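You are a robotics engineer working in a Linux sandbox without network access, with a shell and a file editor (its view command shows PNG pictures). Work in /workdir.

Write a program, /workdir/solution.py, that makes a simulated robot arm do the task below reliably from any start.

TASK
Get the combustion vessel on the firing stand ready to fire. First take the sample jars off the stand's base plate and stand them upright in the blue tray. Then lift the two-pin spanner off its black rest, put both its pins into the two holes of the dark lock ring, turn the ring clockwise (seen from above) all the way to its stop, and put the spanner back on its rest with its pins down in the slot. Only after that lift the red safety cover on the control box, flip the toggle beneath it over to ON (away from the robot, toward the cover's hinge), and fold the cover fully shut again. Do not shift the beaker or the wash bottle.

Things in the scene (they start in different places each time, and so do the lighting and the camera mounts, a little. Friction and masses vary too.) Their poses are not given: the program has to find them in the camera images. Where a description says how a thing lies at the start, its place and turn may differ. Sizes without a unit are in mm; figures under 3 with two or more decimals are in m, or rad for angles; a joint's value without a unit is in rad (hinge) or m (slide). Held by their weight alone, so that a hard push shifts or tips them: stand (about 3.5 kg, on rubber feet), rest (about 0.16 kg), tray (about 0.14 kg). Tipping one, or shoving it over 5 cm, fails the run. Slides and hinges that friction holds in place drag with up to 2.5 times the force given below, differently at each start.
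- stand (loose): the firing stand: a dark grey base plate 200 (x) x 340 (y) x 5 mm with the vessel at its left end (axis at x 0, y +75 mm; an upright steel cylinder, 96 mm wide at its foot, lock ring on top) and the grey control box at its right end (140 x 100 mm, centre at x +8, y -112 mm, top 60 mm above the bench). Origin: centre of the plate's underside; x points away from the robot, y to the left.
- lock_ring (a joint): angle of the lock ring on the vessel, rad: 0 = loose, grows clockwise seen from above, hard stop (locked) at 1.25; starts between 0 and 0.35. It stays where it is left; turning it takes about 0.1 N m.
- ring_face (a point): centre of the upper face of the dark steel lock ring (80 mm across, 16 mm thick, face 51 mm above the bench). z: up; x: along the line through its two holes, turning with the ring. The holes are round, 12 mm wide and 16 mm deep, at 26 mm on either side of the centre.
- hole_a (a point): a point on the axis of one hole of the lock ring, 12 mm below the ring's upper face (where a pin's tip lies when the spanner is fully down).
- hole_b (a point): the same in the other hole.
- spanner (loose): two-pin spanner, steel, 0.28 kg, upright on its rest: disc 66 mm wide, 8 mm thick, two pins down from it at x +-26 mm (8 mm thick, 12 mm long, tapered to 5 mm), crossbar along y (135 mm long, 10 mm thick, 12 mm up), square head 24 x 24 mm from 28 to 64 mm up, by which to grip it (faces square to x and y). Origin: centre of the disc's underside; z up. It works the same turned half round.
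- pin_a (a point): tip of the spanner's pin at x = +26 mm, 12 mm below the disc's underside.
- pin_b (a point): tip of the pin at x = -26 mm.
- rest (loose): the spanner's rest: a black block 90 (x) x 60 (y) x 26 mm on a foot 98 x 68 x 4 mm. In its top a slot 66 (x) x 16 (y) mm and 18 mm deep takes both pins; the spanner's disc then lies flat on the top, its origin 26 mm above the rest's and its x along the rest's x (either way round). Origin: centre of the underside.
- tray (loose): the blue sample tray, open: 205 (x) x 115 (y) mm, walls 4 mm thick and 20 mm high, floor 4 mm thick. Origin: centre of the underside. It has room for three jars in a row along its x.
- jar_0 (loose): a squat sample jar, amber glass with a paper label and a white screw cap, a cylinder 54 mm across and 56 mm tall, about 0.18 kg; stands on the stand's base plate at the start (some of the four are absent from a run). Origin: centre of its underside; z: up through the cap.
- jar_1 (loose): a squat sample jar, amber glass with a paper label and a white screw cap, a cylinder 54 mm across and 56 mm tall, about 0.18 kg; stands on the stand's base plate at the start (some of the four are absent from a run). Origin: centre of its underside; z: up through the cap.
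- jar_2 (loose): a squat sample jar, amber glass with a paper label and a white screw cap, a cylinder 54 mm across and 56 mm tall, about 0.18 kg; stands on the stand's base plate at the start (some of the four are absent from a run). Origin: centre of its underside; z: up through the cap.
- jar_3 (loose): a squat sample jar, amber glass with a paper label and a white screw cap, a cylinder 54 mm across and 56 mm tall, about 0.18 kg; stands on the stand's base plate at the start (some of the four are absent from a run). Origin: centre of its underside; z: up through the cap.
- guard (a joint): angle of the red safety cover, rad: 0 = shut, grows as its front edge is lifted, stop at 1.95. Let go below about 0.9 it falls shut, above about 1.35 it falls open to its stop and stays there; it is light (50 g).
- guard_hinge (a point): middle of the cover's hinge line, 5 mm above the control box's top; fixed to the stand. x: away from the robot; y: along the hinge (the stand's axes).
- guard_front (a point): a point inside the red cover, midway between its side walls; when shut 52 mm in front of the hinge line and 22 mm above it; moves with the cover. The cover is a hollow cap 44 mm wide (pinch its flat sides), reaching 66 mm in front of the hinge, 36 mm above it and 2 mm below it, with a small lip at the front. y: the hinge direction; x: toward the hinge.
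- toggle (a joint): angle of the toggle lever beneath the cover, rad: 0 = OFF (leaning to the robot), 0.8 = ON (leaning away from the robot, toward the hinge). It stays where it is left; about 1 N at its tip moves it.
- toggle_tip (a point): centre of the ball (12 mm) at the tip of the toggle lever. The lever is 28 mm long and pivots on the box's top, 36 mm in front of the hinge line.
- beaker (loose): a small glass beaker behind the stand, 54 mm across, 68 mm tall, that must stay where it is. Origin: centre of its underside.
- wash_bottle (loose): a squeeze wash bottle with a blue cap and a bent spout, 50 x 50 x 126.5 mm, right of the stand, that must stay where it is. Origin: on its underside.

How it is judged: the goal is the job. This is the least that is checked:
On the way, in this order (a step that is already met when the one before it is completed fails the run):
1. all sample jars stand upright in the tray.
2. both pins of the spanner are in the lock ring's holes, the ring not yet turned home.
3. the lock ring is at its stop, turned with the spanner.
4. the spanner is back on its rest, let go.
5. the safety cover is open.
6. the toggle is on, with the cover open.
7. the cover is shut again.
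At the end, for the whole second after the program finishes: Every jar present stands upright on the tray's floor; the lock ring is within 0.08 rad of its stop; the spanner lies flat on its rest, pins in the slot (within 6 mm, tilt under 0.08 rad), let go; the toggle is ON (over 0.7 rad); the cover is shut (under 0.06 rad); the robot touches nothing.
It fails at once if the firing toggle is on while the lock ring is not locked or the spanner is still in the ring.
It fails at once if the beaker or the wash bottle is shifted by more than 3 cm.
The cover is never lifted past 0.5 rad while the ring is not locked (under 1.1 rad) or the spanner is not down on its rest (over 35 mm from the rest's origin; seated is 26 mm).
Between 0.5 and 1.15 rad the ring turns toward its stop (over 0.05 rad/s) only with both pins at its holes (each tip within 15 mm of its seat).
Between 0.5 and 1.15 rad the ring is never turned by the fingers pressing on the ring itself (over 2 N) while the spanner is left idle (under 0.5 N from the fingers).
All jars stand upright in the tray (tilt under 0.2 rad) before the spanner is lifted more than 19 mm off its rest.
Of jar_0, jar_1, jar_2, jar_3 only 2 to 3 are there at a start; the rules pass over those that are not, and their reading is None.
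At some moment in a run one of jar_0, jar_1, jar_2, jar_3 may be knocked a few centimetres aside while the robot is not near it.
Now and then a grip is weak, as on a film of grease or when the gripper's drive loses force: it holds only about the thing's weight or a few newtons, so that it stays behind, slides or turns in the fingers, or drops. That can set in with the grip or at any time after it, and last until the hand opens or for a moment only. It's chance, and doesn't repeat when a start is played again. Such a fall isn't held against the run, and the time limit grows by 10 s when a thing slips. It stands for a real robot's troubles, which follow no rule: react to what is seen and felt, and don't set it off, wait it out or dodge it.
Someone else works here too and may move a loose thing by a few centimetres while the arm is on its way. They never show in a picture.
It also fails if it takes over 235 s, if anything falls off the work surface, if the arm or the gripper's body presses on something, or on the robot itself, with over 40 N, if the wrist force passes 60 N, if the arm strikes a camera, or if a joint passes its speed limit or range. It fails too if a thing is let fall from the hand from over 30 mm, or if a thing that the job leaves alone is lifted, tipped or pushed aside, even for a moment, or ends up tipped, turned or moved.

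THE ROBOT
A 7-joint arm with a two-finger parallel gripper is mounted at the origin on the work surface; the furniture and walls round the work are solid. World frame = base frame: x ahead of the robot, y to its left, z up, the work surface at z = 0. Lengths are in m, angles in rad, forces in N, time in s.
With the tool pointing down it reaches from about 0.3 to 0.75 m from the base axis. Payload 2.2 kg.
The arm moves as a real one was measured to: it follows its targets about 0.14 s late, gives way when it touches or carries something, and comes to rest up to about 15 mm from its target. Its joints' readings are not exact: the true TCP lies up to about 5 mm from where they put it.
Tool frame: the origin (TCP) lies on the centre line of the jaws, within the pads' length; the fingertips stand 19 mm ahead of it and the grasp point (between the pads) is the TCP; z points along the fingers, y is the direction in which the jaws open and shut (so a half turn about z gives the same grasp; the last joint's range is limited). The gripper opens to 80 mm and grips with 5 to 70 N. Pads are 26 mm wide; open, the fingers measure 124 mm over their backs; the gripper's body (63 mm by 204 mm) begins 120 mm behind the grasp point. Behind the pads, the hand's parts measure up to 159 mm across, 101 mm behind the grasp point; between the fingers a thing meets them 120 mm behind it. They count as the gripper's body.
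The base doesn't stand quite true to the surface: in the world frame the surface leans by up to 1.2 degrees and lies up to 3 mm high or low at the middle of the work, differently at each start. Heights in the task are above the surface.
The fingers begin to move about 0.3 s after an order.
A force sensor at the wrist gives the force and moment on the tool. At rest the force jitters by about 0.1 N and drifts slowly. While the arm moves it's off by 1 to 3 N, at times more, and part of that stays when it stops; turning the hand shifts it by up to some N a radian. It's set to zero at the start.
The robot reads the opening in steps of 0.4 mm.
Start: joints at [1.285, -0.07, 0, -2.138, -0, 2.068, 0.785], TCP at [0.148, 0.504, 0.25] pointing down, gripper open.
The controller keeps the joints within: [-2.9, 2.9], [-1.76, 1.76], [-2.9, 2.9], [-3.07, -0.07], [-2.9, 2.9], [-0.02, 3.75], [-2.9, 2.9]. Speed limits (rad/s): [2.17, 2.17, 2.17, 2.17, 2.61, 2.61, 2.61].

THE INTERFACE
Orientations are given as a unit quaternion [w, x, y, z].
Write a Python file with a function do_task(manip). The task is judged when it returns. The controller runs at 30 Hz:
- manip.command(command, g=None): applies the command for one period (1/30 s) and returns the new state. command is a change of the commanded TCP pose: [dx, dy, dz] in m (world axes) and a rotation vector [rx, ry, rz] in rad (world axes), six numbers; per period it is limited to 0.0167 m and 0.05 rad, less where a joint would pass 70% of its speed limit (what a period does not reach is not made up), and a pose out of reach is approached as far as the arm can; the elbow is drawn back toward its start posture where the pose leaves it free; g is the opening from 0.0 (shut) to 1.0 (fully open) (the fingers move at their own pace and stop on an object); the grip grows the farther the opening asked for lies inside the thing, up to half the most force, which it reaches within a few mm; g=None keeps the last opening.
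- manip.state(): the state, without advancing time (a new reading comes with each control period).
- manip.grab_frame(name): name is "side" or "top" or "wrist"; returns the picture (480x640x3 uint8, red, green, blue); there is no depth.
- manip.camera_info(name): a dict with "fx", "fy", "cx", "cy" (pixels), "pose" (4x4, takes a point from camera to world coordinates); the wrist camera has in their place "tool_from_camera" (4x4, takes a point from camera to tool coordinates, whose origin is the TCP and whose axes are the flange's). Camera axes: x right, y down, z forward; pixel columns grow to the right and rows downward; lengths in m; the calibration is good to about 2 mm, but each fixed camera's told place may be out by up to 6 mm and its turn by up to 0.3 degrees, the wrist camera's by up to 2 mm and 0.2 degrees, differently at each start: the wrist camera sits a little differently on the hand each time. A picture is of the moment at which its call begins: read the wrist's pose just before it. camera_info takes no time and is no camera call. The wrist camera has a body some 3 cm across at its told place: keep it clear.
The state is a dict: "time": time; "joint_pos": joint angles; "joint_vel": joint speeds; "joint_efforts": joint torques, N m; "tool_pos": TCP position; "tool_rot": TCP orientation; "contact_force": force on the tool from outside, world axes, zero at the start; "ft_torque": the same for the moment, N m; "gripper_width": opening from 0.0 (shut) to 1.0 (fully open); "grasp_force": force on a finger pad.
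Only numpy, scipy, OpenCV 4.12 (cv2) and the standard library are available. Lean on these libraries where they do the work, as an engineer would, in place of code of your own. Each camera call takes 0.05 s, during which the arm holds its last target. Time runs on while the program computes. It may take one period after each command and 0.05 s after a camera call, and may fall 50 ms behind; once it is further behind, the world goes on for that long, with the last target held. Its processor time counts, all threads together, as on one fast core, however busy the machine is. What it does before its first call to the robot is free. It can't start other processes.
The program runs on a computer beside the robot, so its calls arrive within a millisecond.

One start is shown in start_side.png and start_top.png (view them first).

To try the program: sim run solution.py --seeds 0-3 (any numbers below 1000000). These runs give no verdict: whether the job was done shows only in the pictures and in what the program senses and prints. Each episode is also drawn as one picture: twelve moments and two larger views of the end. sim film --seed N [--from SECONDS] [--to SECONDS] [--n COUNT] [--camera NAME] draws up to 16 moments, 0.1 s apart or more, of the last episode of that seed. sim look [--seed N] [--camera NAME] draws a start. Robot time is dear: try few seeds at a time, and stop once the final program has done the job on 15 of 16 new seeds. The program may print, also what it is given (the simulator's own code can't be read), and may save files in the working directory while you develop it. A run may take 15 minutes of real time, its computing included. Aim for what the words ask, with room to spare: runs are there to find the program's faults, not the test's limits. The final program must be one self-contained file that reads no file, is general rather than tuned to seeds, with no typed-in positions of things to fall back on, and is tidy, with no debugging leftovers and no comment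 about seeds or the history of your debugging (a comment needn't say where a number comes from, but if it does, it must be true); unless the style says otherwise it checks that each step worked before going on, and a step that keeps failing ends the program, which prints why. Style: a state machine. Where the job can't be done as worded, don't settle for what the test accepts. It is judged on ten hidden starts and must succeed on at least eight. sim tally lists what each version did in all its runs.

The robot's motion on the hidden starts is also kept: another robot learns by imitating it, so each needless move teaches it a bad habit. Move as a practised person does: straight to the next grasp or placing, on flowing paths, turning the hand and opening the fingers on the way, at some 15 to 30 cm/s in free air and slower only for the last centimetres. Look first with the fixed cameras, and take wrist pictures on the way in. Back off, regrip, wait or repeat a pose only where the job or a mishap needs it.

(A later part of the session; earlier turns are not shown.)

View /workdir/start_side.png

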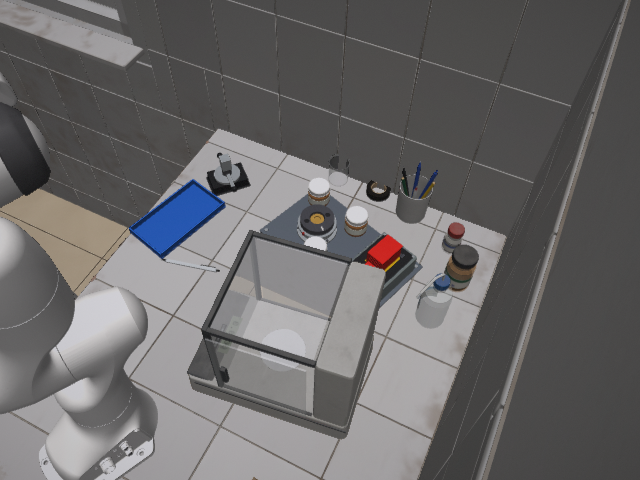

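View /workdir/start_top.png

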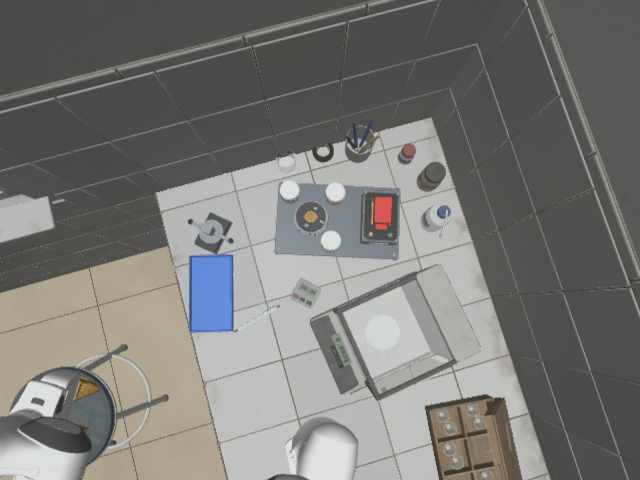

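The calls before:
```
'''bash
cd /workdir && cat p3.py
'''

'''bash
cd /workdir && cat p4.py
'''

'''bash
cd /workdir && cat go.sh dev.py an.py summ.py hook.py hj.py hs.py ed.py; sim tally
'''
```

```text


# ---------------------------------------------------------------- what is where

class Failure(Exception):
    """The job cannot go on."""


class Scene:
    """The latest known poses of the things, and how to update them from a picture."""

    def __init__(self, view):
        middle = pose(*view.aim_point)
        self.tray = self.first_sight(view, "tray", TRAY, middle, np.arange(-0.7, 0.71, 0.1), 0.004)
        self.rest = self.first_sight(view, "spanner", LOADED_REST, middle, np.arange(-0.9, 0.91, 0.15), 0.003)
        self.ring = self.first_sight(view, "vessel", BRASS_BOSS, middle + pose(z=RING_TOP), [0.0], 0.003)
        self.hinge = self.first_sight(view, "cover", COVER, middle + pose(z=HINGE_TOP),
                                      np.arange(-0.45, 0.46, 0.15), 0.004)
        self.spanner = self.seat
        self.stand_yaw = self.hinge[YAW] = self.sighted_stand_yaw()
        self.ring[YAW] = self.locked_yaw + RING_TRAVEL
        self.ring_measured = False
        self.cover = self.toggle = 0.0
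        plate = Obstacle(self.stand, PLATE_HALF, 0.0, PLATE_TOP)
        caps = view.search(CAP, self.stand + pose(z=PLATE_TOP), 0.18, count=4)
        self.waiting = [c.pose for c in caps if c.score > 0.7 and plate.gap(c.pose[:2]) < 0.03]
        self.placed = []
        if not self.waiting:
            raise Failure("no sample jar is to be seen on the stand")
        self.map_corner, self.map_step, self.map = furniture_distances(
            view, self.stand, [plate] + self.obstacles())

    @staticmethod
    def first_sight(view, name, model, middle, turns, step):
        match = view.search(model, middle, 0.36, turns, step)[0]
        if match.score < 0.42:
            raise Failure(f"the top camera does not show the {name}")
        return view.refine(model, match.pose, pose(0.01, 0.01, 0, 0.1 * (len(turns) > 1)), (3, 2)).pose

    def sighted_stand_yaw(self):
        seen, drawn = self.hinge - self.ring, HINGE_ON_STAND - VESSEL_ON_STAND
        return wrap(np.arctan2(seen[Y], seen[X]) - np.arctan2(drawn[Y], drawn[X]))

    @property
    def stand(self):
        xy = self.ring[:2] - turned(VESSEL_ON_STAND, self.stand_yaw)
        return pose(*xy, self.ring[Z] - RING_TOP, self.stand_yaw)

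    @property
    def seat(self):
        """Pose of the spanner when it lies on its rest."""
        return self.rest + pose(z=REST_TOP)

    @property
    def locked_yaw(self):
        """At the ring's stop, the line through its holes lies along the stand."""
        return self.stand_yaw - np.pi / 2

    def obstacles(self, but=None):
        stand, point = self.stand, np.zeros(2)
        things = [Obstacle(self.ring, point, VESSEL_RADIUS, 0.0),
                  Obstacle(compose(stand, pose(*BOX_ON_STAND)), BOX_HALF, 0.0, BOX_TOP),
                  Obstacle(compose(self.hinge, pose(x=-0.033)), (0.035, 0.022), 0.0, 0.036),
                  Obstacle(self.tray, TRAY_HALF, 0.0, TRAY_TOP),
                  Obstacle(self.rest, (0.049, 0.034), 0.0, REST_TOP)]
        if self.spanner is not None:
            things += [Obstacle(self.spanner, (0.0, 0.061), 0.007, 0.019),
                       Obstacle(self.spanner, point, 0.017, SPANNER_HEIGHT)]
        return things + [Obstacle(jar, point, JAR_RADIUS, JAR_HEIGHT)
                         for jar in self.waiting + self.placed if jar is not but]

    def highest_between(self, a, b, radius):
        """Height of the tallest thing within radius of the straight way from a to b."""
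        way = np.linspace(a[:2], b[:2], 30)
        return max([t.at[Z] + t.top for t in self.obstacles() if t.gap(way).min() < radius], default=0.0)

    def furniture_gap(self, at, yaws):
        """Room left between the furniture and the hand's body and camera, for each yaw."""
        outline = np.array([(x, y) for x in (-0.032, 0, 0.032) for y in (-0.102, -0.05, 0.05, 0.102)]
                           + [(0.096, -0.018), (0.091, -0.03), (0.091, -0.006), (-0.046, 0.0)])
        points = np.array([at[:2] + turned(outline, yaw) for yaw in yaws])
        cells = np.float32((points - self.map_corner) / self.map_step)
        return cv2.remap(self.map, cells, None, cv2.INTER_LINEAR, borderMode=cv2.BORDER_REPLICATE).min(axis=1)

    def finger_gap(self, at, yaws, opening, but=None):
        """Room left between the open fingers and the things that reach up to them, for each yaw."""
        outline = np.array([(x, side * (opening / 2 + back)) for x in (-PAD_HALF, 0, PAD_HALF)
                            for side in both(1) for back in (0.0, 0.016)])
        points = np.array([at[:2] + turned(outline, yaw) for yaw in yaws])
        tall = [t for t in self.obstacles(but) if t.at[Z] + t.top > at[Z] - TIP_AHEAD]
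        return np.min([t.gap(points).min(axis=1) for t in tall], axis=0)

    def free_spot(self, jars):
        """Where in the tray (tray frame) to stand the next jar so that all the jars still fit."""
        taken = [compose(inverse(self.tray), jar)[:2] for jar in self.placed]
        rows = (0.0, -0.02, 0.02) if taken else (0.0,)
        spots = [(x, y) for x in np.arange(0.064, -0.065, -0.008) for y in rows]
        plans = np.array([list(chosen) + taken for chosen in combinations(spots, jars)])
        gaps = np.full(len(plans), 0.006 if jars + len(taken) > 2 else 0.018)
        for i, j in combinations(range(plans.shape[1]), 2):
            if i < jars:
                gaps = np.minimum(gaps, np.linalg.norm(plans[:, i] - plans[:, j], axis=1) - 2 * JAR_RADIUS)
        best = np.argmax(gaps - np.abs(plans[:, :jars]).sum(axis=1) @ (0.001, 0.15))
        return pose(*plans[best, 0], TRAY_WALL)

    @staticmethod
    def track(view, model, guess, enough=0.6, height_error=0.006):
        """The thing's pose, at the guess or else within some cm of it; None if not clearly seen."""
        if view.share_in_sight(model, guess) < 0.05:
            return None
        freedom = pose(0.01, 0.01, height_error, 0.1)
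        best = view.refine(model, guess, freedom)
        if best.score < 0.88:
            rough = view.search(model, guess, 0.07, np.arange(-0.3, 0.31, 0.15), 0.003)[0]
            moved = view.refine(model, rough.pose, freedom)
            if moved.score > best.score + 0.05:
                best = moved
        return best.pose if best.score > enough else None

    def see_ring(self, view):
        """Measure the ring; the rest of the stand and the jars on it move along with it."""
        in_full_view = view.share_in_sight(RING, self.ring) > 0.85  # else its height is not to be trusted
        freedom, reaches, score = pose(0.005, 0.005, 0.005 * in_full_view, 0.1), (6, 3, 2.5), 0.0
        if self.ring_measured:
            ring, score = view.refine(ring_model(view, self.ring), self.ring, freedom, reaches)
        if score < 0.85:
            boss = view.search(BRASS_BOSS, self.ring, 0.07)[0]
            if boss.score < 0.5:
                return False
            model, turn = ring_model(view, boss.pose), 0.3 if self.ring_measured else 0.9
            rough = view.search(model, boss.pose, 0.006, np.arange(-turn, turn + 0.01, 0.1))[0]
            ring, score = view.refine(model, rough.pose, freedom, reaches)
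            if score < 0.7:
                return False
        before = self.stand
        if self.ring_measured:
            self.stand_yaw += ring[YAW] - self.ring[YAW]
        elif apart(ring, self.ring) < 0.018:
            self.map_corner = self.map_corner + (ring - self.ring)[:2]
        self.ring, self.ring_measured = ring, True
        shift = compose(self.stand, inverse(before))
        self.hinge = compose(shift, self.hinge)
        for jar in self.waiting:
            jar[:3] = compose(shift, jar)[:3]
        return True

    def see_cover(self, view):
        hinge = self.track(view, COVER, self.hinge)
        if hinge is not None:
            self.hinge = hinge
        return hinge is not None

    def see_cover_angle(self, view, expected):
        best = Match(None, 0.0)
        for angle in (expected, COVER_STOP - expected, 0.4, 0.8, 1.2, 1.6):
            fit = view.refine(COVER, self.hinge + pose(pitch=angle), pose(0.001, 0.001, 0.001, pitch=0.2))
            best = max(best, fit, key=lambda match: match.score)
            if best.score > 0.65:
                break
        if best.score > 0.45:
            self.cover = float(np.clip(best.pose[PITCH], 0.0, COVER_STOP))
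        return best.score > 0.45

    def see_toggle(self, view):
        upright = compose(self.hinge, pose(*TOGGLE_PIVOT))
        fits = [view.refine(TOGGLE, upright + pose(pitch=lean), pose(0.0003, 0.001, pitch=0.1), (7, 3))
                for lean in np.linspace(-TOGGLE_TRAVEL / 2, TOGGLE_TRAVEL / 2, 4)]
        toggle, score = max(fits, key=lambda match: match.score)
        self.toggle = TOGGLE_TRAVEL / 2 + (toggle[PITCH] if score > 0.4 else 0.0)
        return score > 0.4

    def see_rest(self, view, loaded):
        if loaded:
            rest = self.track(view, LOADED_REST, self.rest)
        else:
            rest = self.track(view, REST, self.rest, enough=0.78, height_error=0.001)
        if rest is None:
            return False
        self.rest = rest
        if loaded:
            self.spanner = self.seat
        return True

    @staticmethod
    def see_jars(view, jars, others):
        """Update the jars in place from their caps; returns those that were seen."""
        middle = np.mean(jars, axis=0) * pose(1, 1, 1)
        reach = np.abs(np.array(jars)[:, :2] - middle[:2]).max() + 0.06
        caps = [c for c in view.search(CAP, middle, reach, count=4) if c.score > 0.5]
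        caps = [view.refine(CAP, c.pose, pose(0.005, 0.005), (5, 2.5)) for c in caps]
        caps = [c.pose for c in caps if c.score > 0.6]
        if not caps:
            return []
        distances = np.array([[min(apart(jar, cap), 0.075) for cap in caps] for jar in jars + others])
        seen = []
        for i, j in zip(*linear_sum_assignment(distances ** 2)):
            if i < len(jars) and distances[i, j] < 0.075:
                jars[i][:2] = caps[j][:2]
                seen.append(jars[i])
        return seen

    def see_tray(self, view):
        tray = self.track(view, TRAY, self.tray)
        if tray is None:
            return False
        for jar in self.placed:
            jar[:3] = compose(tray, compose(inverse(self.tray), jar))[:3]
        self.tray = tray
        return True

    def in_tray(self, jar, slack=0.004):
        local = compose(inverse(self.tray), jar)
        room = TRAY_HALF - TRAY_WALL - JAR_RADIUS + slack
        return (np.abs(local[:2]) < room).all() and abs(local[Z] - TRAY_WALL) < 0.012

    def stray_jar(self, view, near, reach):
        """An upright jar that is none of the known ones, on the bench or on top of something."""
        known = self.waiting + self.placed + [self.spanner]
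        for level in (PLATE_TOP, RING_TOP + 0.004):
            for cap in view.search(CAP, pose(*near[:2], self.stand[Z] + level), reach, count=5):
                jar, score = view.refine(CAP, cap.pose, pose(0.005, 0.005))
                if cap.score > 0.5 and score > 0.7 and min(apart(jar, thing) for thing in known) > 0.04:
                    return jar
        return None

    def stray_spanner(self, view, near):
        """The spanner, standing or leaning anywhere near a place."""
        best = Match(None, 0.0)
        for level in np.arange(0.0, 0.061, 0.015):
            guess = pose(*near[:2], self.stand[Z] + level, near[YAW])
            rough = view.search(Model(darkness, KNOBS), guess, 0.13, np.arange(-1.55, 1.6, 0.08))[0]
            fine = view.refine(SPANNER, rough.pose, pose(0.01, 0.01, 0.02, 0.1, 0, 0.2), (8, 5, 3, 2.5))
            best = max(best, fine, key=lambda match: match.score)
        return with_head_tilt(view, best.pose, 30) if best.score > 0.6 else None


def with_head_tilt(view, spanner, reach):
    """Turn a spanner, fitted by its knobs, about its crossbar until its head fits too."""
    axis = view.refine(HEAD_EDGE, compose(spanner, pose(z=KNOB_Z)), pose(pitch=0.1), (reach, 3)).pose
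    return compose(axis, pose(z=-KNOB_Z))
```

```text
# ---------------------------------------------------------------- the job

# Opening of the fingers on the way in, and place of the TCP on the thing.
JAR_OPENING, JAR_GRIP = 0.072, pose(z=0.044)
SPANNER_OPENING, SPANNER_GRIP = 0.050, pose(z=0.046)
COVER_OPENING, COVER_GRIP = 0.064, pose(x=-0.050, z=0.023)
TOGGLE_GRIP = pose(x=-0.002, z=0.011)
LOOKING_HEIGHT = 0.125
FIRM_GRIP = 27.0   # a sound full grip presses with 35 N
PIN_PLAY = 0.10    # turn of the spanner before its pins bear on the ring, rad
STOP_TORQUE = 0.55
MAX_TRIES = 6
Hold = namedtuple("Hold", "width place resume")


class Mishap(Exception):
    """A step went wrong in a way that the given state (default: the same one) can put right."""

    def __init__(self, why, state=None):
        super().__init__(why)
        self.state = state


def last_joint(at, yaw):
    """Angle of the arm's last joint with the hand pointing down."""
    return np.pi / 4 + np.arctan2(at[Y], at[X]) - yaw


def shortfall(value, wanted):
    return np.maximum(wanted - value, 0.0)


class Job:
    """The state machine. Each state is a method that returns the next state, or None at the end."""

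    def __init__(self, manip):
        self.arm = Arm(manip)
        self.scene = None
        self.jar = None    # the jar being fetched or carried
        self.held = None   # pose of the carried thing in the hand frame
        self.hold = None   # where the carried thing last had support
        self.spanner_astray = False
        self.ring_turned = False
        self.toggle_on = False

    def run(self):
        state, mishaps = self.survey, Counter()
        while state:
            try:
                state = state()
            except Mishap as mishap:
                print(f"{self.arm.time:.1f} s, {state.__name__}: {mishap}")
                mishaps[state] += 1
                if mishaps[state] >= MAX_TRIES:
                    raise Failure(f"{state.__name__} keeps failing: {mishap}") from None
                self.arm.watch = None
                self.arm.halt([Z])
                state = mishap.state or state

    def next_errand(self):
        if self.scene.waiting:
            return self.fetch_jar
        if not self.ring_turned or self.spanner_astray:
            return self.fetch_spanner
        return self.check_all if self.toggle_on else self.reach_cover

    # -- moves shared by the states

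    def way_left(self):
        left = self.arm.goal - self.arm.reference
        return max(np.hypot(left[X], left[Y]), 0.08 * abs(left[YAW]))

    def set_off(self, aim, lowest, hang=TIP_AHEAD, radius=0.06):
        """Start to rise and, once clear, to cross over to above the aim.

        hang and radius say how far the hand and its load reach below and round the TCP.
        """
        arm = self.arm
        clear = self.scene.highest_between(arm.hand, aim, radius) + hang
        height = max(lowest, clear + 0.02)
        arm.move_z(height, at_least=stroke_time(aim - arm.goal) if arm.goal[Z] > height else 0.0)
        lifted = min(arm.hand[Z] + 0.006, height - 0.015)
        arm.run(lambda: arm.reference[Z] > clear - 0.02 and arm.hand[Z] > lifted, 1.0)
        arm.compliant = False
        arm.move(aim, LEVEL_AXES)

    def approach(self, aim, look, gate, tolerance, looks=(0.06,), lowest=LOOKING_HEIGHT, **reach):
        """Sweep over to the pose aim() and start down, correcting by look(view) on the way in.

        Pictures are taken at the distances in looks and on arrival. Returns True once the hand
        is lined up and sinking to gate m above the aim, False if no picture showed the thing.
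        """
        arm = self.arm
        self.set_off(aim(), max(lowest, aim()[Z] + gate), **reach)
        seen = False
        for distance in looks:
            arm.run(lambda: self.way_left() < distance)
            seen = look(arm.wrist_view()) or seen
            arm.move(aim(), LEVEL_AXES, at_least=min(arm.time_left, 0.6))
            arm.tick()
        arm.run(lambda: self.way_left() < 0.03)
        arm.move_z(aim()[Z] + gate)
        for _ in range(3):
            arm.run(lambda: self.way_left() < 0.006)
            if not (look(arm.wrist_view()) or seen):
                return False
            correction = apart(aim(), arm.goal)
            arm.move(aim() + pose(z=gate))
            arm.tick()
            if correction < 0.01:
                break
        arm.run(lambda: self.way_left() < 2 * tolerance and arm.reference[Z] - arm.goal[Z] < 6 * tolerance
                and np.hypot(*arm.error[:2]) < tolerance and np.abs(arm.error[3:]).max() < 10 * tolerance, 2.0)
        return True

    def overview(self, place, hang=TIP_AHEAD):
        """Rise to where the wrist camera has a clear view of a place and take a picture."""
        arm = self.arm
        yaw = np.clip(arm.hand[YAW], -0.6, 0.9)
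        self.set_off(pose(*place[:2] - turned(np.array([0.04, 0.0]), yaw), 0, yaw), 0.21, hang)
        arm.run(grace=0.3)
        return arm.wrist_view()

    def sink(self, z, speed, force, until=None):
        """Go down to z; True if something pushes back with the given force before that."""
        arm = self.arm
        before = arm.wrench(8)[Z]
        arm.move_z(z, speed=speed)
        arm.run(lambda: arm.wrench()[Z] - before > force or (until and until()), 0.3)
        touched = arm.wrench()[Z] - before > force
        if touched:
            arm.compliant = True
            arm.halt([X, Y, Z])
        return touched

    def come_down(self, z):
        """Lower the open fingers round a thing; returns just in time to order them shut."""
        if self.sink(z, 0.12, 7.0, lambda: self.arm.time_left < 0.12):
            raise Mishap("the fingers came down on something")

    def close_on(self, width, squeeze, force, retry=None):
        """Close the fingers to squeeze m inside a thing and wait for the force on the pads."""
        arm = self.arm
        arm.opening = width - squeeze
        arm.run(lambda: arm.width < width + 0.004, 1.2)
        arm.compliant = True
        arm.run(lambda: arm.state["grasp_force"] > force and arm.width < width + 0.0005, 0.6)
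        if abs(arm.width - width) > 0.005 or arm.state["grasp_force"] < 1.0:
            raise Mishap("the fingers did not close on the thing", retry)

    def grip(self, width, retry=None):
        self.close_on(width, 0.010, 15.0, retry)

    def pinch(self, width, retry=None):
        """Hold so lightly that the thing can pivot between the pads."""
        self.close_on(width, 0.00055, 2.0, retry)

    def keep_hold(self, width, resume, find):
        """Watch the grip: renew it if it weakens before the thing is away, find the thing if lost."""
        arm = self.arm
        supported = arm.compliant
        self.hold = Hold(width, arm.hand.copy(), resume)
        forces = deque([np.inf], maxlen=2)

        def watch():
            nonlocal supported
            supported = supported and apart(arm.hand, self.hold.place) < 0.005
            forces.append(arm.state["grasp_force"])
            if arm.width < width - 0.0055:
                raise Mishap("the thing slipped out of the fingers", find)
            if supported and max(forces) < FIRM_GRIP:
                raise Mishap("the grip is weak", self.regrip)

        arm.watch = watch

    def let_go(self, opening):
        """Order the fingers open and wait until they are off the thing."""
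        arm = self.arm
        arm.watch, arm.opening = None, opening
        free = min(arm.width + 0.004, opening - 0.002)
        arm.run(lambda: arm.width > free, 1.2)

    def hand_for(self, thing):
        """The hand pose that puts the carried thing at the given pose."""
        hand = compose(thing, inverse(self.held))
        hand[YAW] = thing[YAW] + wrap(hand[YAW] - thing[YAW])
        return hand

    # -- first look

    def survey(self):
        self.scene = Scene(self.arm.top_view())
        return self.next_errand()

    def regrip(self):
        """Set the thing back on its support and take a fresh hold."""
        arm, hold = self.arm, self.hold
        arm.move(hold.place, [X, Y])
        self.sink(hold.place[Z], 0.08, 7.0, lambda: arm.time_left < 0.2)
        self.let_go(hold.width + 0.012)
        self.grip(hold.width, self.find_jar if hold.width > HEAD_WIDTH else self.find_spanner)
        self.held[Z] += hold.place[Z] - arm.hand[Z]
        return hold.resume

    # -- jars

    def jar_yaw(self, at, but=None):
        """The hand's yaw at a jar: clear of everything first, then with the least turning."""
        yaws = np.arange(-1.8, 3.8, 0.05)
        yaws = yaws[np.abs(last_joint(at, yaws)) < 2.6]
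        reluctance = 1.5 if apart(self.arm.goal, at) < 0.02 else 0.4
        cost = ((shortfall(self.scene.finger_gap(at, yaws, JAR_OPENING, but), 0.012) / 0.004) ** 2
                + (shortfall(self.scene.furniture_gap(at, yaws), 0.016) / 0.006) ** 2
                + reluctance * np.abs(yaws - self.arm.goal[YAW]) + 0.7 * np.abs(yaws - self.scene.tray[YAW]))
        return yaws[cost.argmin()]

    def fetch_jar(self):
        arm, scene = self.arm, self.scene
        jar = self.jar = min(scene.waiting, key=lambda j: apart(j, scene.tray))

        def aim():
            return jar + JAR_GRIP + pose(yaw=self.jar_yaw(jar + JAR_GRIP, jar))

        def look(view):
            scene.see_ring(view)
            return any(j is jar for j in scene.see_jars(view, scene.waiting, scene.placed))

        self.let_go(JAR_OPENING)
        if not self.approach(aim, look, JAR_HEIGHT - JAR_GRIP[Z] + TIP_AHEAD + 0.010, 0.005):
            scene.waiting = [j for j in scene.waiting if j is not jar]
            raise Mishap("the jar is not where it was", self.find_jar)
        self.come_down(aim()[Z])
        self.grip(2 * JAR_RADIUS)
        self.held = compose(inverse(arm.hand), jar) * pose(1, 0, 1)
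        scene.waiting = [j for j in scene.waiting if j is not jar]
        return self.place_jar

    def place_jar(self):
        arm, scene = self.arm, self.scene

        def aim():
            spot = compose(scene.tray, scene.free_spot(len(scene.waiting) + 1))
            spot[YAW] = self.jar_yaw(spot - self.held)
            return self.hand_for(spot)

        def look(view):
            view.hide([JAR_BODY], compose(view.hand, self.held), 6)
            seen = scene.see_tray(view)
            if scene.placed:
                scene.see_jars(view, scene.placed, scene.waiting)
            return seen

        self.keep_hold(2 * JAR_RADIUS, self.place_jar, self.find_jar)
        gate = JAR_HEIGHT + 0.008 if scene.placed else TRAY_TOP + 0.012
        if not self.approach(aim, look, gate, 0.004, lowest=0.10, hang=-self.held[Z], radius=0.057):
            look(self.overview(scene.tray, -self.held[Z]))
            raise Mishap("the tray is not where it was")
        floor = scene.tray[Z] + TRAY_WALL - self.held[Z]
        if not (self.sink(floor + 0.012, 0.14, 7.0, lambda: arm.time_left < 0.35)
                or self.sink(floor - 0.014, 0.035, 3.0) or arm.state["grasp_force"] < FIRM_GRIP
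                or self.sink(floor - 0.035, 0.035, 3.0)):
            raise Mishap("the jar did not meet the tray's floor")
        if arm.hand[Z] > floor + 0.012 and arm.state["grasp_force"] > FIRM_GRIP:
            self.held[Z] -= min(arm.hand[Z] - floor, 0.025)
            look(self.overview(scene.tray, -self.held[Z]))
            raise Mishap("the jar met something above the tray's floor")
        self.let_go(JAR_OPENING)
        expected = compose(arm.hand, self.held) * pose(1, 1, 1)
        jar, score = arm.wrist_view().refine(CAP, expected, pose(0.005, 0.005), (10, 5, 3))
        if score < 0.35 or not scene.in_tray(jar):
            raise Mishap("the jar does not stand in the tray", self.find_jar)
        scene.placed.append(pose(*jar[:2], scene.tray[Z] + TRAY_WALL))
        return self.next_errand()

    def find_jar(self):
        arm, scene = self.arm, self.scene
        place = arm.hand.copy()
        self.let_go(JAR_OPENING)
        view = self.overview(place)
        scene.see_tray(view)
        if scene.placed:
            scene.see_jars(view, scene.placed, scene.waiting)
        jar = scene.stray_jar(view, place, 0.17)
        if jar is None:
            jar = scene.stray_jar(arm.top_view(), place, 0.35)
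        if jar is None:
            raise Mishap("the lost jar is not to be seen standing anywhere")
        (scene.placed if scene.in_tray(jar) else scene.waiting).append(jar)
        return self.next_errand()

    # -- spanner and ring

    def spanner_lean(self):
        """Lean of the hand on the spanner's head. Leaning forward spares the last joint's range
        at the end of the turn; leaning back keeps the camera off a wall behind the rest."""
        scene, leans = self.scene, np.arange(-0.2, 0.21, 0.01)
        joint = last_joint(scene.ring, scene.locked_yaw - PIN_PLAY - 0.05) - 1.5 * leans
        gap = scene.furniture_gap(scene.spanner, [scene.spanner[YAW]])[0] - 0.17 * leans
        return leans[np.argmin(np.abs(leans) + 40 * shortfall(-joint, -2.78) + 500 * shortfall(gap, 0.010))]

    def fetch_spanner(self):
        arm, scene = self.arm, self.scene
        lean = pose(pitch=self.spanner_lean())

        def aim():
            return compose(scene.spanner, SPANNER_GRIP + lean)

        def look(view):
            arm.opening = SPANNER_OPENING
            return self.spanner_astray or scene.see_rest(view, loaded=True)

        if arm.opening < SPANNER_OPENING:
            self.let_go(SPANNER_OPENING)
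        if not self.approach(aim, look, SPANNER_HEIGHT - SPANNER_GRIP[Z] + TIP_AHEAD + 0.010, 0.005):
            raise Mishap("the spanner is not where it was", self.find_spanner)
        self.come_down(aim()[Z])
        self.grip(HEAD_WIDTH, self.find_spanner)
        self.held = compose(inverse(arm.hand), scene.spanner) * pose(1, 0, 1, pitch=1)
        scene.spanner = None
        return self.return_spanner if self.ring_turned else self.insert_spanner

    def see_held_spanner(self, view):
        """Measure how the spanner sits in the fingers, then mask it in the picture."""
        spanner, score = view.refine(SPANNER, compose(view.hand, self.held),
                                     pose(0.005, 0.003, 0.008, 0.03), (14, 6, 2.5))
        if score > 0.5:
            self.held = compose(inverse(view.hand), with_head_tilt(view, spanner, 12))
        view.hide(SPANNER_STEEL + KNOBS, compose(view.hand, self.held))

    def seat_spanner(self, name, seat, see, looks):
        """Carry the spanner to the pose seat() and lower its pins until its disc lies there."""
        arm = self.arm

        def look(view):
            self.see_held_spanner(view)
            return see(view)

        hang = PIN_LENGTH - self.held[Z]
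        if not self.approach(lambda: self.hand_for(seat()), look, PIN_LENGTH + 0.010, 0.002, looks,
                             hang=hang, radius=0.085):
            look(self.overview(seat(), hang))
            raise Mishap(f"the {name} is not where it was")
        down = self.hand_for(seat())[Z]
        touched = self.sink(down - 0.012, 0.045, 4.5)
        if not touched and arm.state["grasp_force"] < FIRM_GRIP:
            self.hold = self.hold._replace(place=arm.hand + pose(z=down - arm.hand[Z]))
            raise Mishap("the spanner slides in the fingers", self.regrip)
        if not touched or arm.hand[Z] > down + 0.006:
            look(self.overview(seat(), hang))
            raise Mishap(f"the pins did not go into the {name}")

    def insert_spanner(self):
        scene = self.scene
        self.keep_hold(HEAD_WIDTH, self.insert_spanner, self.find_spanner)
        self.seat_spanner("ring", lambda: scene.ring, scene.see_ring, (0.09, 0.04))
        return self.turn_ring

    def turn_ring(self):
        arm, scene = self.arm, self.scene
        self.keep_hold(HEAD_WIDTH, self.turn_ring, self.find_spanner)
        start, axis = arm.goal, compose(arm.hand, self.held)[:2]

        def path(angle):
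            return pose(*axis + turned(start[:2] - axis, -angle), yaw=-angle)

        def to_stop():
            return wrap(compose(arm.hand, self.held)[YAW] - scene.locked_yaw) + PIN_PLAY

        before = arm.wrench(4)[5]
        brisk = max(to_stop() - 0.10, 0.0)
        duration = max(1.7 * brisk, 0.1)
        scene.ring_measured = False
        arm.follow(lambda u: path(u * brisk), duration)
        arm.follow(lambda u: path(brisk + u * 0.26), 1.5, delay=0.7 * duration)
        stopped = arm.run(lambda: arm.wrench()[5] - before > STOP_TORQUE, 0.3)
        scene.ring[YAW] = scene.locked_yaw + max(to_stop(), 0.0)
        arm.halt([YAW])
        arm.move(arm.goal + pose(yaw=0.04), [YAW])
        if not stopped or to_stop() > 0.12:
            raise Mishap("the ring's stop was not felt where it should be", self.insert_spanner)
        self.ring_turned = True
        return self.return_spanner

    def return_spanner(self):
        arm, scene = self.arm, self.scene
        self.keep_hold(HEAD_WIDTH, self.return_spanner, self.find_spanner)
        self.seat_spanner("rest", lambda: scene.seat, lambda view: scene.see_rest(view, loaded=False), ())
        self.let_go(COVER_OPENING)
        scene.spanner, self.spanner_astray = scene.seat, False
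        spanner, score = arm.wrist_view().refine(SPANNER, scene.seat, pose(0.005, 0.005, 0.005, 0.05))
        if score < 0.5 or not self.on_rest(spanner):
            raise Mishap("the spanner does not lie on its rest", self.find_spanner)
        return self.next_errand()

    def on_rest(self, spanner):
        seat = self.scene.seat
        return apart(spanner, seat) < 0.005 and abs(spanner[Z] - seat[Z]) < 0.006

    def find_spanner(self):
        arm, scene = self.arm, self.scene
        place = arm.hand.copy()
        self.let_go(SPANNER_OPENING)
        scene.spanner = None
        view = self.overview(place)
        scene.spanner = scene.stray_spanner(view, view.hand * pose(yaw=1) + pose(*place[:2]))
        if scene.spanner is None:
            raise Mishap("the lost spanner is not to be seen")
        view.hide(SPANNER_STEEL + KNOBS, scene.spanner)
        scene.see_rest(view, loaded=False)
        self.spanner_astray = not self.on_rest(scene.spanner)
        return self.next_errand()

    # -- cover and toggle

    def reach_cover(self):
        scene = self.scene

        def look(view):
            scene.see_ring(view)
            return scene.see_cover(view)

        self.let_go(COVER_OPENING)
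        if not self.approach(lambda: self.cover_grip(0.0), look, 0.042, 0.005, (0.18, 0.05), lowest=0.145):
            look(self.overview(scene.hinge))
            raise Mishap("the cover is not where it was")
        if not scene.ring_measured:
            look(self.overview(scene.ring))
            raise Mishap("the ring was not seen on the way")
        scene.stand_yaw = scene.sighted_stand_yaw()
        if wrap(scene.ring[YAW] - scene.locked_yaw) > 0.05:
            self.ring_turned = False
            raise Mishap("the ring is short of its stop", self.fetch_spanner)
        return self.open_cover

    def cover_grip(self, angle):
        grip = compose(self.scene.hinge + pose(pitch=angle), COVER_GRIP)
        return pose(*grip[:3], self.scene.hinge[YAW])

    def swing_cover(self, end):
        """Pinch the cover, which the open fingers straddle, and carry it round its hinge."""
        arm, start = self.arm, self.scene.cover
        self.let_go(COVER_OPENING)
        arm.run(lambda: arm.width > COVER_WIDTH + 0.006, 1.0)
        arm.compliant = False
        arm.move(self.cover_grip(start), speed=0.18)
        arm.run(lambda: arm.time_left < 0.15)
        self.pinch(COVER_WIDTH)
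        arm.follow(lambda u: self.cover_grip(start + u * (end - start)), 1.6)
        arm.run(grace=0.1)
        arm.halt([X, Y, Z])
        self.let_go(COVER_OPENING)
        arm.compliant = False

    def open_cover(self):
        self.swing_cover(COVER_STOP)
        return self.flip_toggle

    def toggle_grip(self, angle):
        pivot = compose(self.scene.hinge, pose(*TOGGLE_PIVOT, pitch=angle - TOGGLE_TRAVEL / 2))
        return compose(pose(*compose(pivot, pose(z=TOGGLE_LENGTH))[:3], self.scene.hinge[YAW]), TOGGLE_GRIP)

    def flip_toggle(self):
        """Pinch the toggle's ball and push it over until its stop is felt."""
        arm, scene = self.arm, self.scene
        arm.compliant = False
        arm.move(self.toggle_grip(scene.toggle), speed=0.18)
        arm.run(lambda: self.way_left() < 0.04)
        if not scene.see_cover_angle(arm.wrist_view(), COVER_STOP) or scene.cover < 1.7:
            raise Mishap("the cover did not stay open", self.open_cover)
        self.close_on(TOGGLE_BALL, 0.0045, 2.5, self.release_toggle)
        before = arm.wrench(4)[:2]
        forward = turned(np.array([1.0, 0.0]), scene.hinge[YAW])
        arm.move(compose(self.toggle_grip(TOGGLE_TRAVEL), pose(x=0.013)), speed=0.07)
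        arm.run(lambda: (before - arm.wrench()[:2]) @ forward > 5.5, 0.2)
        arm.halt([X, Y])
        return self.release_toggle

    def release_toggle(self):
        arm, scene = self.arm, self.scene
        self.let_go(COVER_OPENING)
        arm.run(lambda: arm.width > 0.036, 1.0)
        if not scene.see_toggle(arm.wrist_view()) or scene.toggle < 0.72:
            raise Mishap("the toggle is not seen to be on", self.flip_toggle)
        self.toggle_on = True
        return self.close_cover

    def close_cover(self):
        arm, scene = self.arm, self.scene
        self.swing_cover(-0.08)
        arm.move_z(arm.goal[Z] + 0.07)
        arm.run()
        if not scene.see_cover_angle(arm.wrist_view(), 0.0) or scene.cover > 0.2:
            raise Mishap("the cover is not shut")
        return self.check_all

    def check_all(self):
        """See from above that nothing was upset while the hand was at the control box."""
        scene, view = self.scene, self.arm.top_view()
        if not scene.see_tray(view):
            raise Mishap("the tray is not to be seen")
        standing = [j for j in scene.see_jars(view, scene.placed, []) if scene.in_tray(j, 0.007)]
        if len(standing) < len(scene.placed):
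            scene.placed = standing
            self.overview(scene.tray)
            raise Mishap("a jar no longer stands in the tray", self.find_jar)
        if not scene.see_rest(view, loaded=True):
            self.overview(scene.rest)
            raise Mishap("the spanner is no longer on its rest", self.find_spanner)
        print(f"{self.arm.time:.1f} s: ready to fire")
        return None


def do_task(manip):
    try:
        Job(manip).run()
    except Failure as failure:
        print(f"Stopped: {failure}")
```

```text
cat p1.py p2.py p3.py p4.py > solution.py; cat solution.py dev.py $2 > run.py
sim run run.py --seeds $1 > out.txt; grep -v recid out.txt
awk '/^seed [0-9]+:/{s=$2; sub(":","",s)} /recid /{print "mv d/r"$2".pkl d/run"s".pkl"}' out.txt | sh


# ======== development recorder (not part of the solution)
import pickle, os, time as _t, traceback
np.set_printoptions(precision=4,suppress=True,linewidth=200)
class Rec:
    def __init__(s,m): s.m=m; s.log=[]; s.pics=[]; s.ev=[]; s.job=None; s.name=''
    def state(s): return s.m.state()
    def camera_info(s,n): return s.m.camera_info(n)
    def grab_frame(s,n):
        st=s.m.state(); im=s.m.grab_frame(n); s.pics.append(dict(name=n,state=st,im=im,info=s.m.camera_info(n),phase=s.name,fits=[])); return im
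    def command(s,c,g=None):
        a=s.job.arm
        if 'HOOK' in globals(): g=HOOK(s,g)
        st=s.m.command(c,g); s.log.append(dict(st,ref=a.reference.copy(),trim=a.trim.copy(),g=g,phase=s.name,comp=a.compliant)); return st
_do=do_task
def do_task(m):
    r=Rec(m)
    oi=Job.__init__
    def ini(self,mm): oi(self,mm); r.job=self
    Job.__init__=ini
    def wrapf(n,f):
        def g(self,*a,**k):
            r.name=n; r.ev.append((r.state()['time'],n)); return f(self,*a,**k)
        g.__name__=n; return g
    src=list(vars(Job))
    for n in src[src.index('survey'):]:
        f=getattr(Job,n)
        if callable(f) and f.__code__.co_argcount==1 and not n.endswith(('_yaw','_lean')): setattr(Job,n,wrapf(n,f))
    names={id(v):k for k,v in globals().items() if isinstance(v,Model)}
    orf=View.refine
    def rf(self,model,start,*a,**k):
        x=orf(self,model,start,*a,**k); r.pics[-1]['fits'].append((names.get(id(model),'RING'),x.pose.copy(),x.score)); return x
    View.refine=rf
    osk=Job.sink
    def sk(self,z,*a,**k):
        x=osk(self,z,*a,**k)
        if x: r.ev.append((self.arm.time,'touch %.1f mm above target; off %s'%((self.arm.hand[Z]-z)*1e3,((self.arm.hand-self.arm.goal)*1e3).round(1))))
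        return x
    Job.sink=sk
    try: _do(r)
    except Exception: traceback.print_exc(file=__import__('sys').stdout)
    r.name='END'; print('end %.1f'%m.state()['time'])
    for c in ('wrist','side'): r.grab_frame(c)
    n=int.from_bytes(os.urandom(3),'big'); print('recid',n)
    pickle.dump(dict(log=r.log,pics=r.pics,ev=r.ev),open('d/r%d.pkl'%n,'wb'))
import sys,pickle
from solution import *
import solution as S
np.set_printoptions(precision=4,suppress=True,linewidth=220)
def load(s): return pickle.load(open(f'd/run{s}.pkl','rb'))
def view(p): return wrist_view(p['im'],p['info'],p['state']) if p['name']=='wrist' else View(p['im'],p['info'],p['info']['pose'])
def sheet(D,idx,cols=5,f=.6):
    ims=[]
    for i in idx:
        p=D['pics'][i];v=view(p);im=p['im'][:,:,::-1].copy()
        for n,po,sc in p['fits']:
            pts,_=v.outline(getattr(S,n),po)
            for a in v.project(pts,po): cv2.circle(im,tuple(np.int32(a+.5)),1,(0,255,0) if sc>.55 else (0,0,255),-1)
        cv2.putText(im,'%d %.1f %s'%(i,p['state']['time'],p['phase']),(5,25),0,.8,(255,0,255),2);ims.append(cv2.resize(im,None,fx=f,fy=f,interpolation=cv2.INTER_AREA))
    while len(ims)%cols: ims.append(ims[0]*0)
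    cv2.imwrite('pics/a.png',np.vstack([np.hstack(ims[i:i+cols]) for i in range(0,len(ims),cols)]))
def trace(D,a,b,k=2):
    for l in [l for l in D['log'] if a<=l['time']<=b][::k]:
        h=hand_pose(l);print('%.2f'%l['time'],l['phase'][:8],int(l['comp']),(h*1e3).round(1),((l['ref']-h)*1e3).round(1),l['contact_force'].round(1),'%.2f w%.1f g%.1f F%.1f'%(l['ft_torque'][2],l['gripper_width']*80,l['g']*80,l['grasp_force']))
def plot(D):
    L=D['log'];t=np.array([l['time'] for l in L]);H=np.array([hand_pose(l) for l in L]);sp=np.linalg.norm(np.gradient(H[:,:3],t,axis=0),axis=1);W=1900;k=W/t[-1]
    im=np.full((1100,W,3),255,np.uint8);F=np.array([l['contact_force'] for l in L])
    rows=[(sp*600,200,'speed'),(H[:,2]*900,420,'z'),(H[:,3]*50,540,'yaw'),(F[:,0]*8,750,'Fx'),(F[:,1]*8,750,''),(F[:,2]*8,750,''),(np.array([l['grasp_force'] for l in L])*3,980,'grip'),(np.array([l['ft_torque'][2] for l in L])*80,1070,'Mz')]
    for j,(y,o,n) in enumerate(rows):
        cv2.line(im,(0,o),(W,o),(200,200,200));cv2.polylines(im,[np.c_[t*k,o-y].astype(np.int32)],False,[(0,0,255),(0,150,0),(255,0,0)][j%3]);cv2.putText(im,n,(2,o+14),0,.5,(0,0,0))
    for tt,n in D['ev']:
        if ' ' not in n: cv2.line(im,(int(tt*k),0),(int(tt*k),1100),(180,180,180));cv2.putText(im,'%s %.1f'%(n[:9],tt),(int(tt*k),12),0,.4,(0,0,0))
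    cv2.imwrite('pics/b.png',im)
if __name__=='__main__':
    D=load(sys.argv[1])
    for e in D['ev']: print('%.2f'%e[0],e[1])
    for i,p in enumerate(D['pics']):
        for n,po,sc in p['fits']: print(i,'%.1f'%p['state']['time'],n,(po*1e3).round(1),'%.2f'%sc)
    sheet(D,range(len(D['pics'])));plot(D)
from an import *
for s in sys.argv[1:]:
    D=load(s);L=D['log'];print('== seed',s,'T %.1f'%L[-1]['time'],'q7max %.2f'%max(l['joint_pos'][6] for l in L),'touch',[e[1].split()[1] for e in D['ev'] if e[1].startswith('touch')])
    F=[(n,po,sc,p['phase']) for p in D['pics'] for n,po,sc in p['fits']]
    r=[f for f in F if f[0]=='RING' and f[3]=='reach_cover' and f[2]>.7];c=[f for f in F if f[0]=='COVER' and f[3]=='reach_cover' and f[2]>.6]
    if r and c: print('  ring short %.3f'%(r[-1][1][3]-c[-1][1][3]+np.pi/2),'toggle',[(round(float(f[1][4])+.4,2),round(float(f[2]),2)) for f in F if f[0]=='TOGGLE' and f[2]>.2],'cover',[(round(float(f[1][4]),2),round(float(f[2]),2)) for f in F if f[0]=='COVER' and f[3] in('flip_toggle','close_cover')],'final',[(f[0],round(float(f[2]),2)) for f in F if f[3]=='check_all'])
    w=[l for l in L if l['phase'] in('place_jar','insert_spanner','turn_ring','return_spanner') and l['g']*80 in (44,14) or 0]
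    w=[l for l in L if l['phase'] in('place_jar','insert_spanner','turn_ring','return_spanner') and l['g']*80<45 and l['grasp_force']<30]
    if w: print('  weak',[(round(l['time'],2),l['phase'][:6],round(l['grasp_force'])) for l in w][:: max(1,len(w)//10)])
# forced drops, development only
_H={'n':{}, 'until':-1,'rng':np.random.default_rng()}
def HOOK(r,g):
    a=r.job.arm;j=r.job;t=a.time
    if t<_H['until']: return _H['g']
    if r.name in DROPS and j.hold is not None and a.watch and g*80<45:
        key=(r.name,len(j.scene.placed))
        if key not in _H['n']:
            _H['n'][key]=_H['rng'].uniform(*DROPS[r.name])
        f=_H['n'][key]
        if f is not None and apart(a.hand,j.hold.place)>0.002 and apart(a.hand,j.hold.place)>f*apart(a.goal,j.hold.place):
            _H['n'][key]=None;_H['until']=t+.25;_H['g']=(j.hold.width+.003)/.08;print('%.1f FORCED DROP'%t,r.name,round(f,2));return _H['g']
    return g
# forced drops, development only
_H={'n':{}, 'until':-1,'rng':np.random.default_rng()}
def HOOK(r,g):
    a=r.job.arm;j=r.job;t=a.time
    if t<_H['until']: return _H['g']
    if r.name in DROPS and j.hold is not None and a.watch and g*80<45:
        key=(r.name,len(j.scene.placed))
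        if key not in _H['n']:
            _H['n'][key]=_H['rng'].uniform(*DROPS[r.name])
        f=_H['n'][key]
        if f is not None and apart(a.hand,j.hold.place)>0.002 and apart(a.hand,j.hold.place)>f*apart(a.goal,j.hold.place):
            _H['n'][key]=None;_H['until']=t+.25;_H['g']=(j.hold.width+.003)/.08;print('%.1f FORCED DROP'%t,r.name,round(f,2));return _H['g']
    return g
DROPS={'place_jar':(0,.5)}
# forced drops, development only
_H={'n':{}, 'until':-1,'rng':np.random.default_rng()}
def HOOK(r,g):
    a=r.job.arm;j=r.job;t=a.time
    if t<_H['until']: return _H['g']
    if r.name in DROPS and j.hold is not None and a.watch and g*80<45:
        key=(r.name,len(j.scene.placed))
        if key not in _H['n']:
            _H['n'][key]=_H['rng'].uniform(*DROPS[r.name])
        f=_H['n'][key]
        if f is not None and apart(a.hand,j.hold.place)>0.002 and apart(a.hand,j.hold.place)>f*apart(a.goal,j.hold.place):
            _H['n'][key]=None;_H['until']=t+.25;_H['g']=(j.hold.width+.003)/.08;print('%.1f FORCED DROP'%t,r.name,round(f,2));return _H['g']
    return g
DROPS={'insert_spanner':(0,.4),'return_spanner':(0,.5)}
def edit(fn,pairs):
    s=open(fn).read()
    for a,b in pairs:
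        assert s.count(a)==1,(s.count(a),a)
        s=s.replace(a,b)
    open(fn,'w').write(s)
def between(fn,a,b,new):
    s=open(fn).read();i=s.index(a);j=s.index(b,i);open(fn,'w').write(s[:i]+new+s[j:])
version 1, probe.py: 2 runs, on seeds 0-1; peak wrist force 0 N, highest fall 0 mm, largest shift of a thing to be left alone 0 mm
version 2, probe.py: 12 runs, on seeds 0-11; peak wrist force 0 N, highest fall 0 mm, largest shift of a thing to be left alone 0 mm
version 3, probe2.py: 1 runs, on seeds 0; peak wrist force 1 N, highest fall 0 mm, largest shift of a thing to be left alone 0 mm
version 4, run.py: 1 runs, on seeds 0; peak wrist force 13 N, highest fall 0 mm, largest shift of a thing to be left alone 0 mm
version 5, run.py: 1 runs, on seeds 1; peak wrist force 22 N, highest fall 0 mm, largest shift of a thing to be left alone 0 mm
version 6, run.py: 1 runs, on seeds 2; peak wrist force 9 N, highest fall 0 mm, largest shift of a thing to be left alone 0 mm
version 7, run.py: 1 runs, on seeds 3; peak wrist force 8 N, highest fall 0 mm, largest shift of a thing to be left alone 0 mm
version 8, run.py: 1 runs, on seeds 4; peak wrist force 8 N, highest fall 0 mm, largest shift of a thing to be left alone 0 mm
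version 9, run.py: 1 runs, on seeds 5; peak wrist force 8 N, highest fall 0 mm, largest shift of a thing to be left alone 0 mm
version 10, run.py: 4 runs, on seeds 6-9; peak wrist force 9 N, highest fall 0 mm, largest shift of a thing to be left alone 0 mm
version 11, run.py: 1 runs, on seeds 10; peak wrist force 3 N, highest fall 82 mm, largest shift of a thing to be left alone 0 mm
The program as it stands hasn't run.
```

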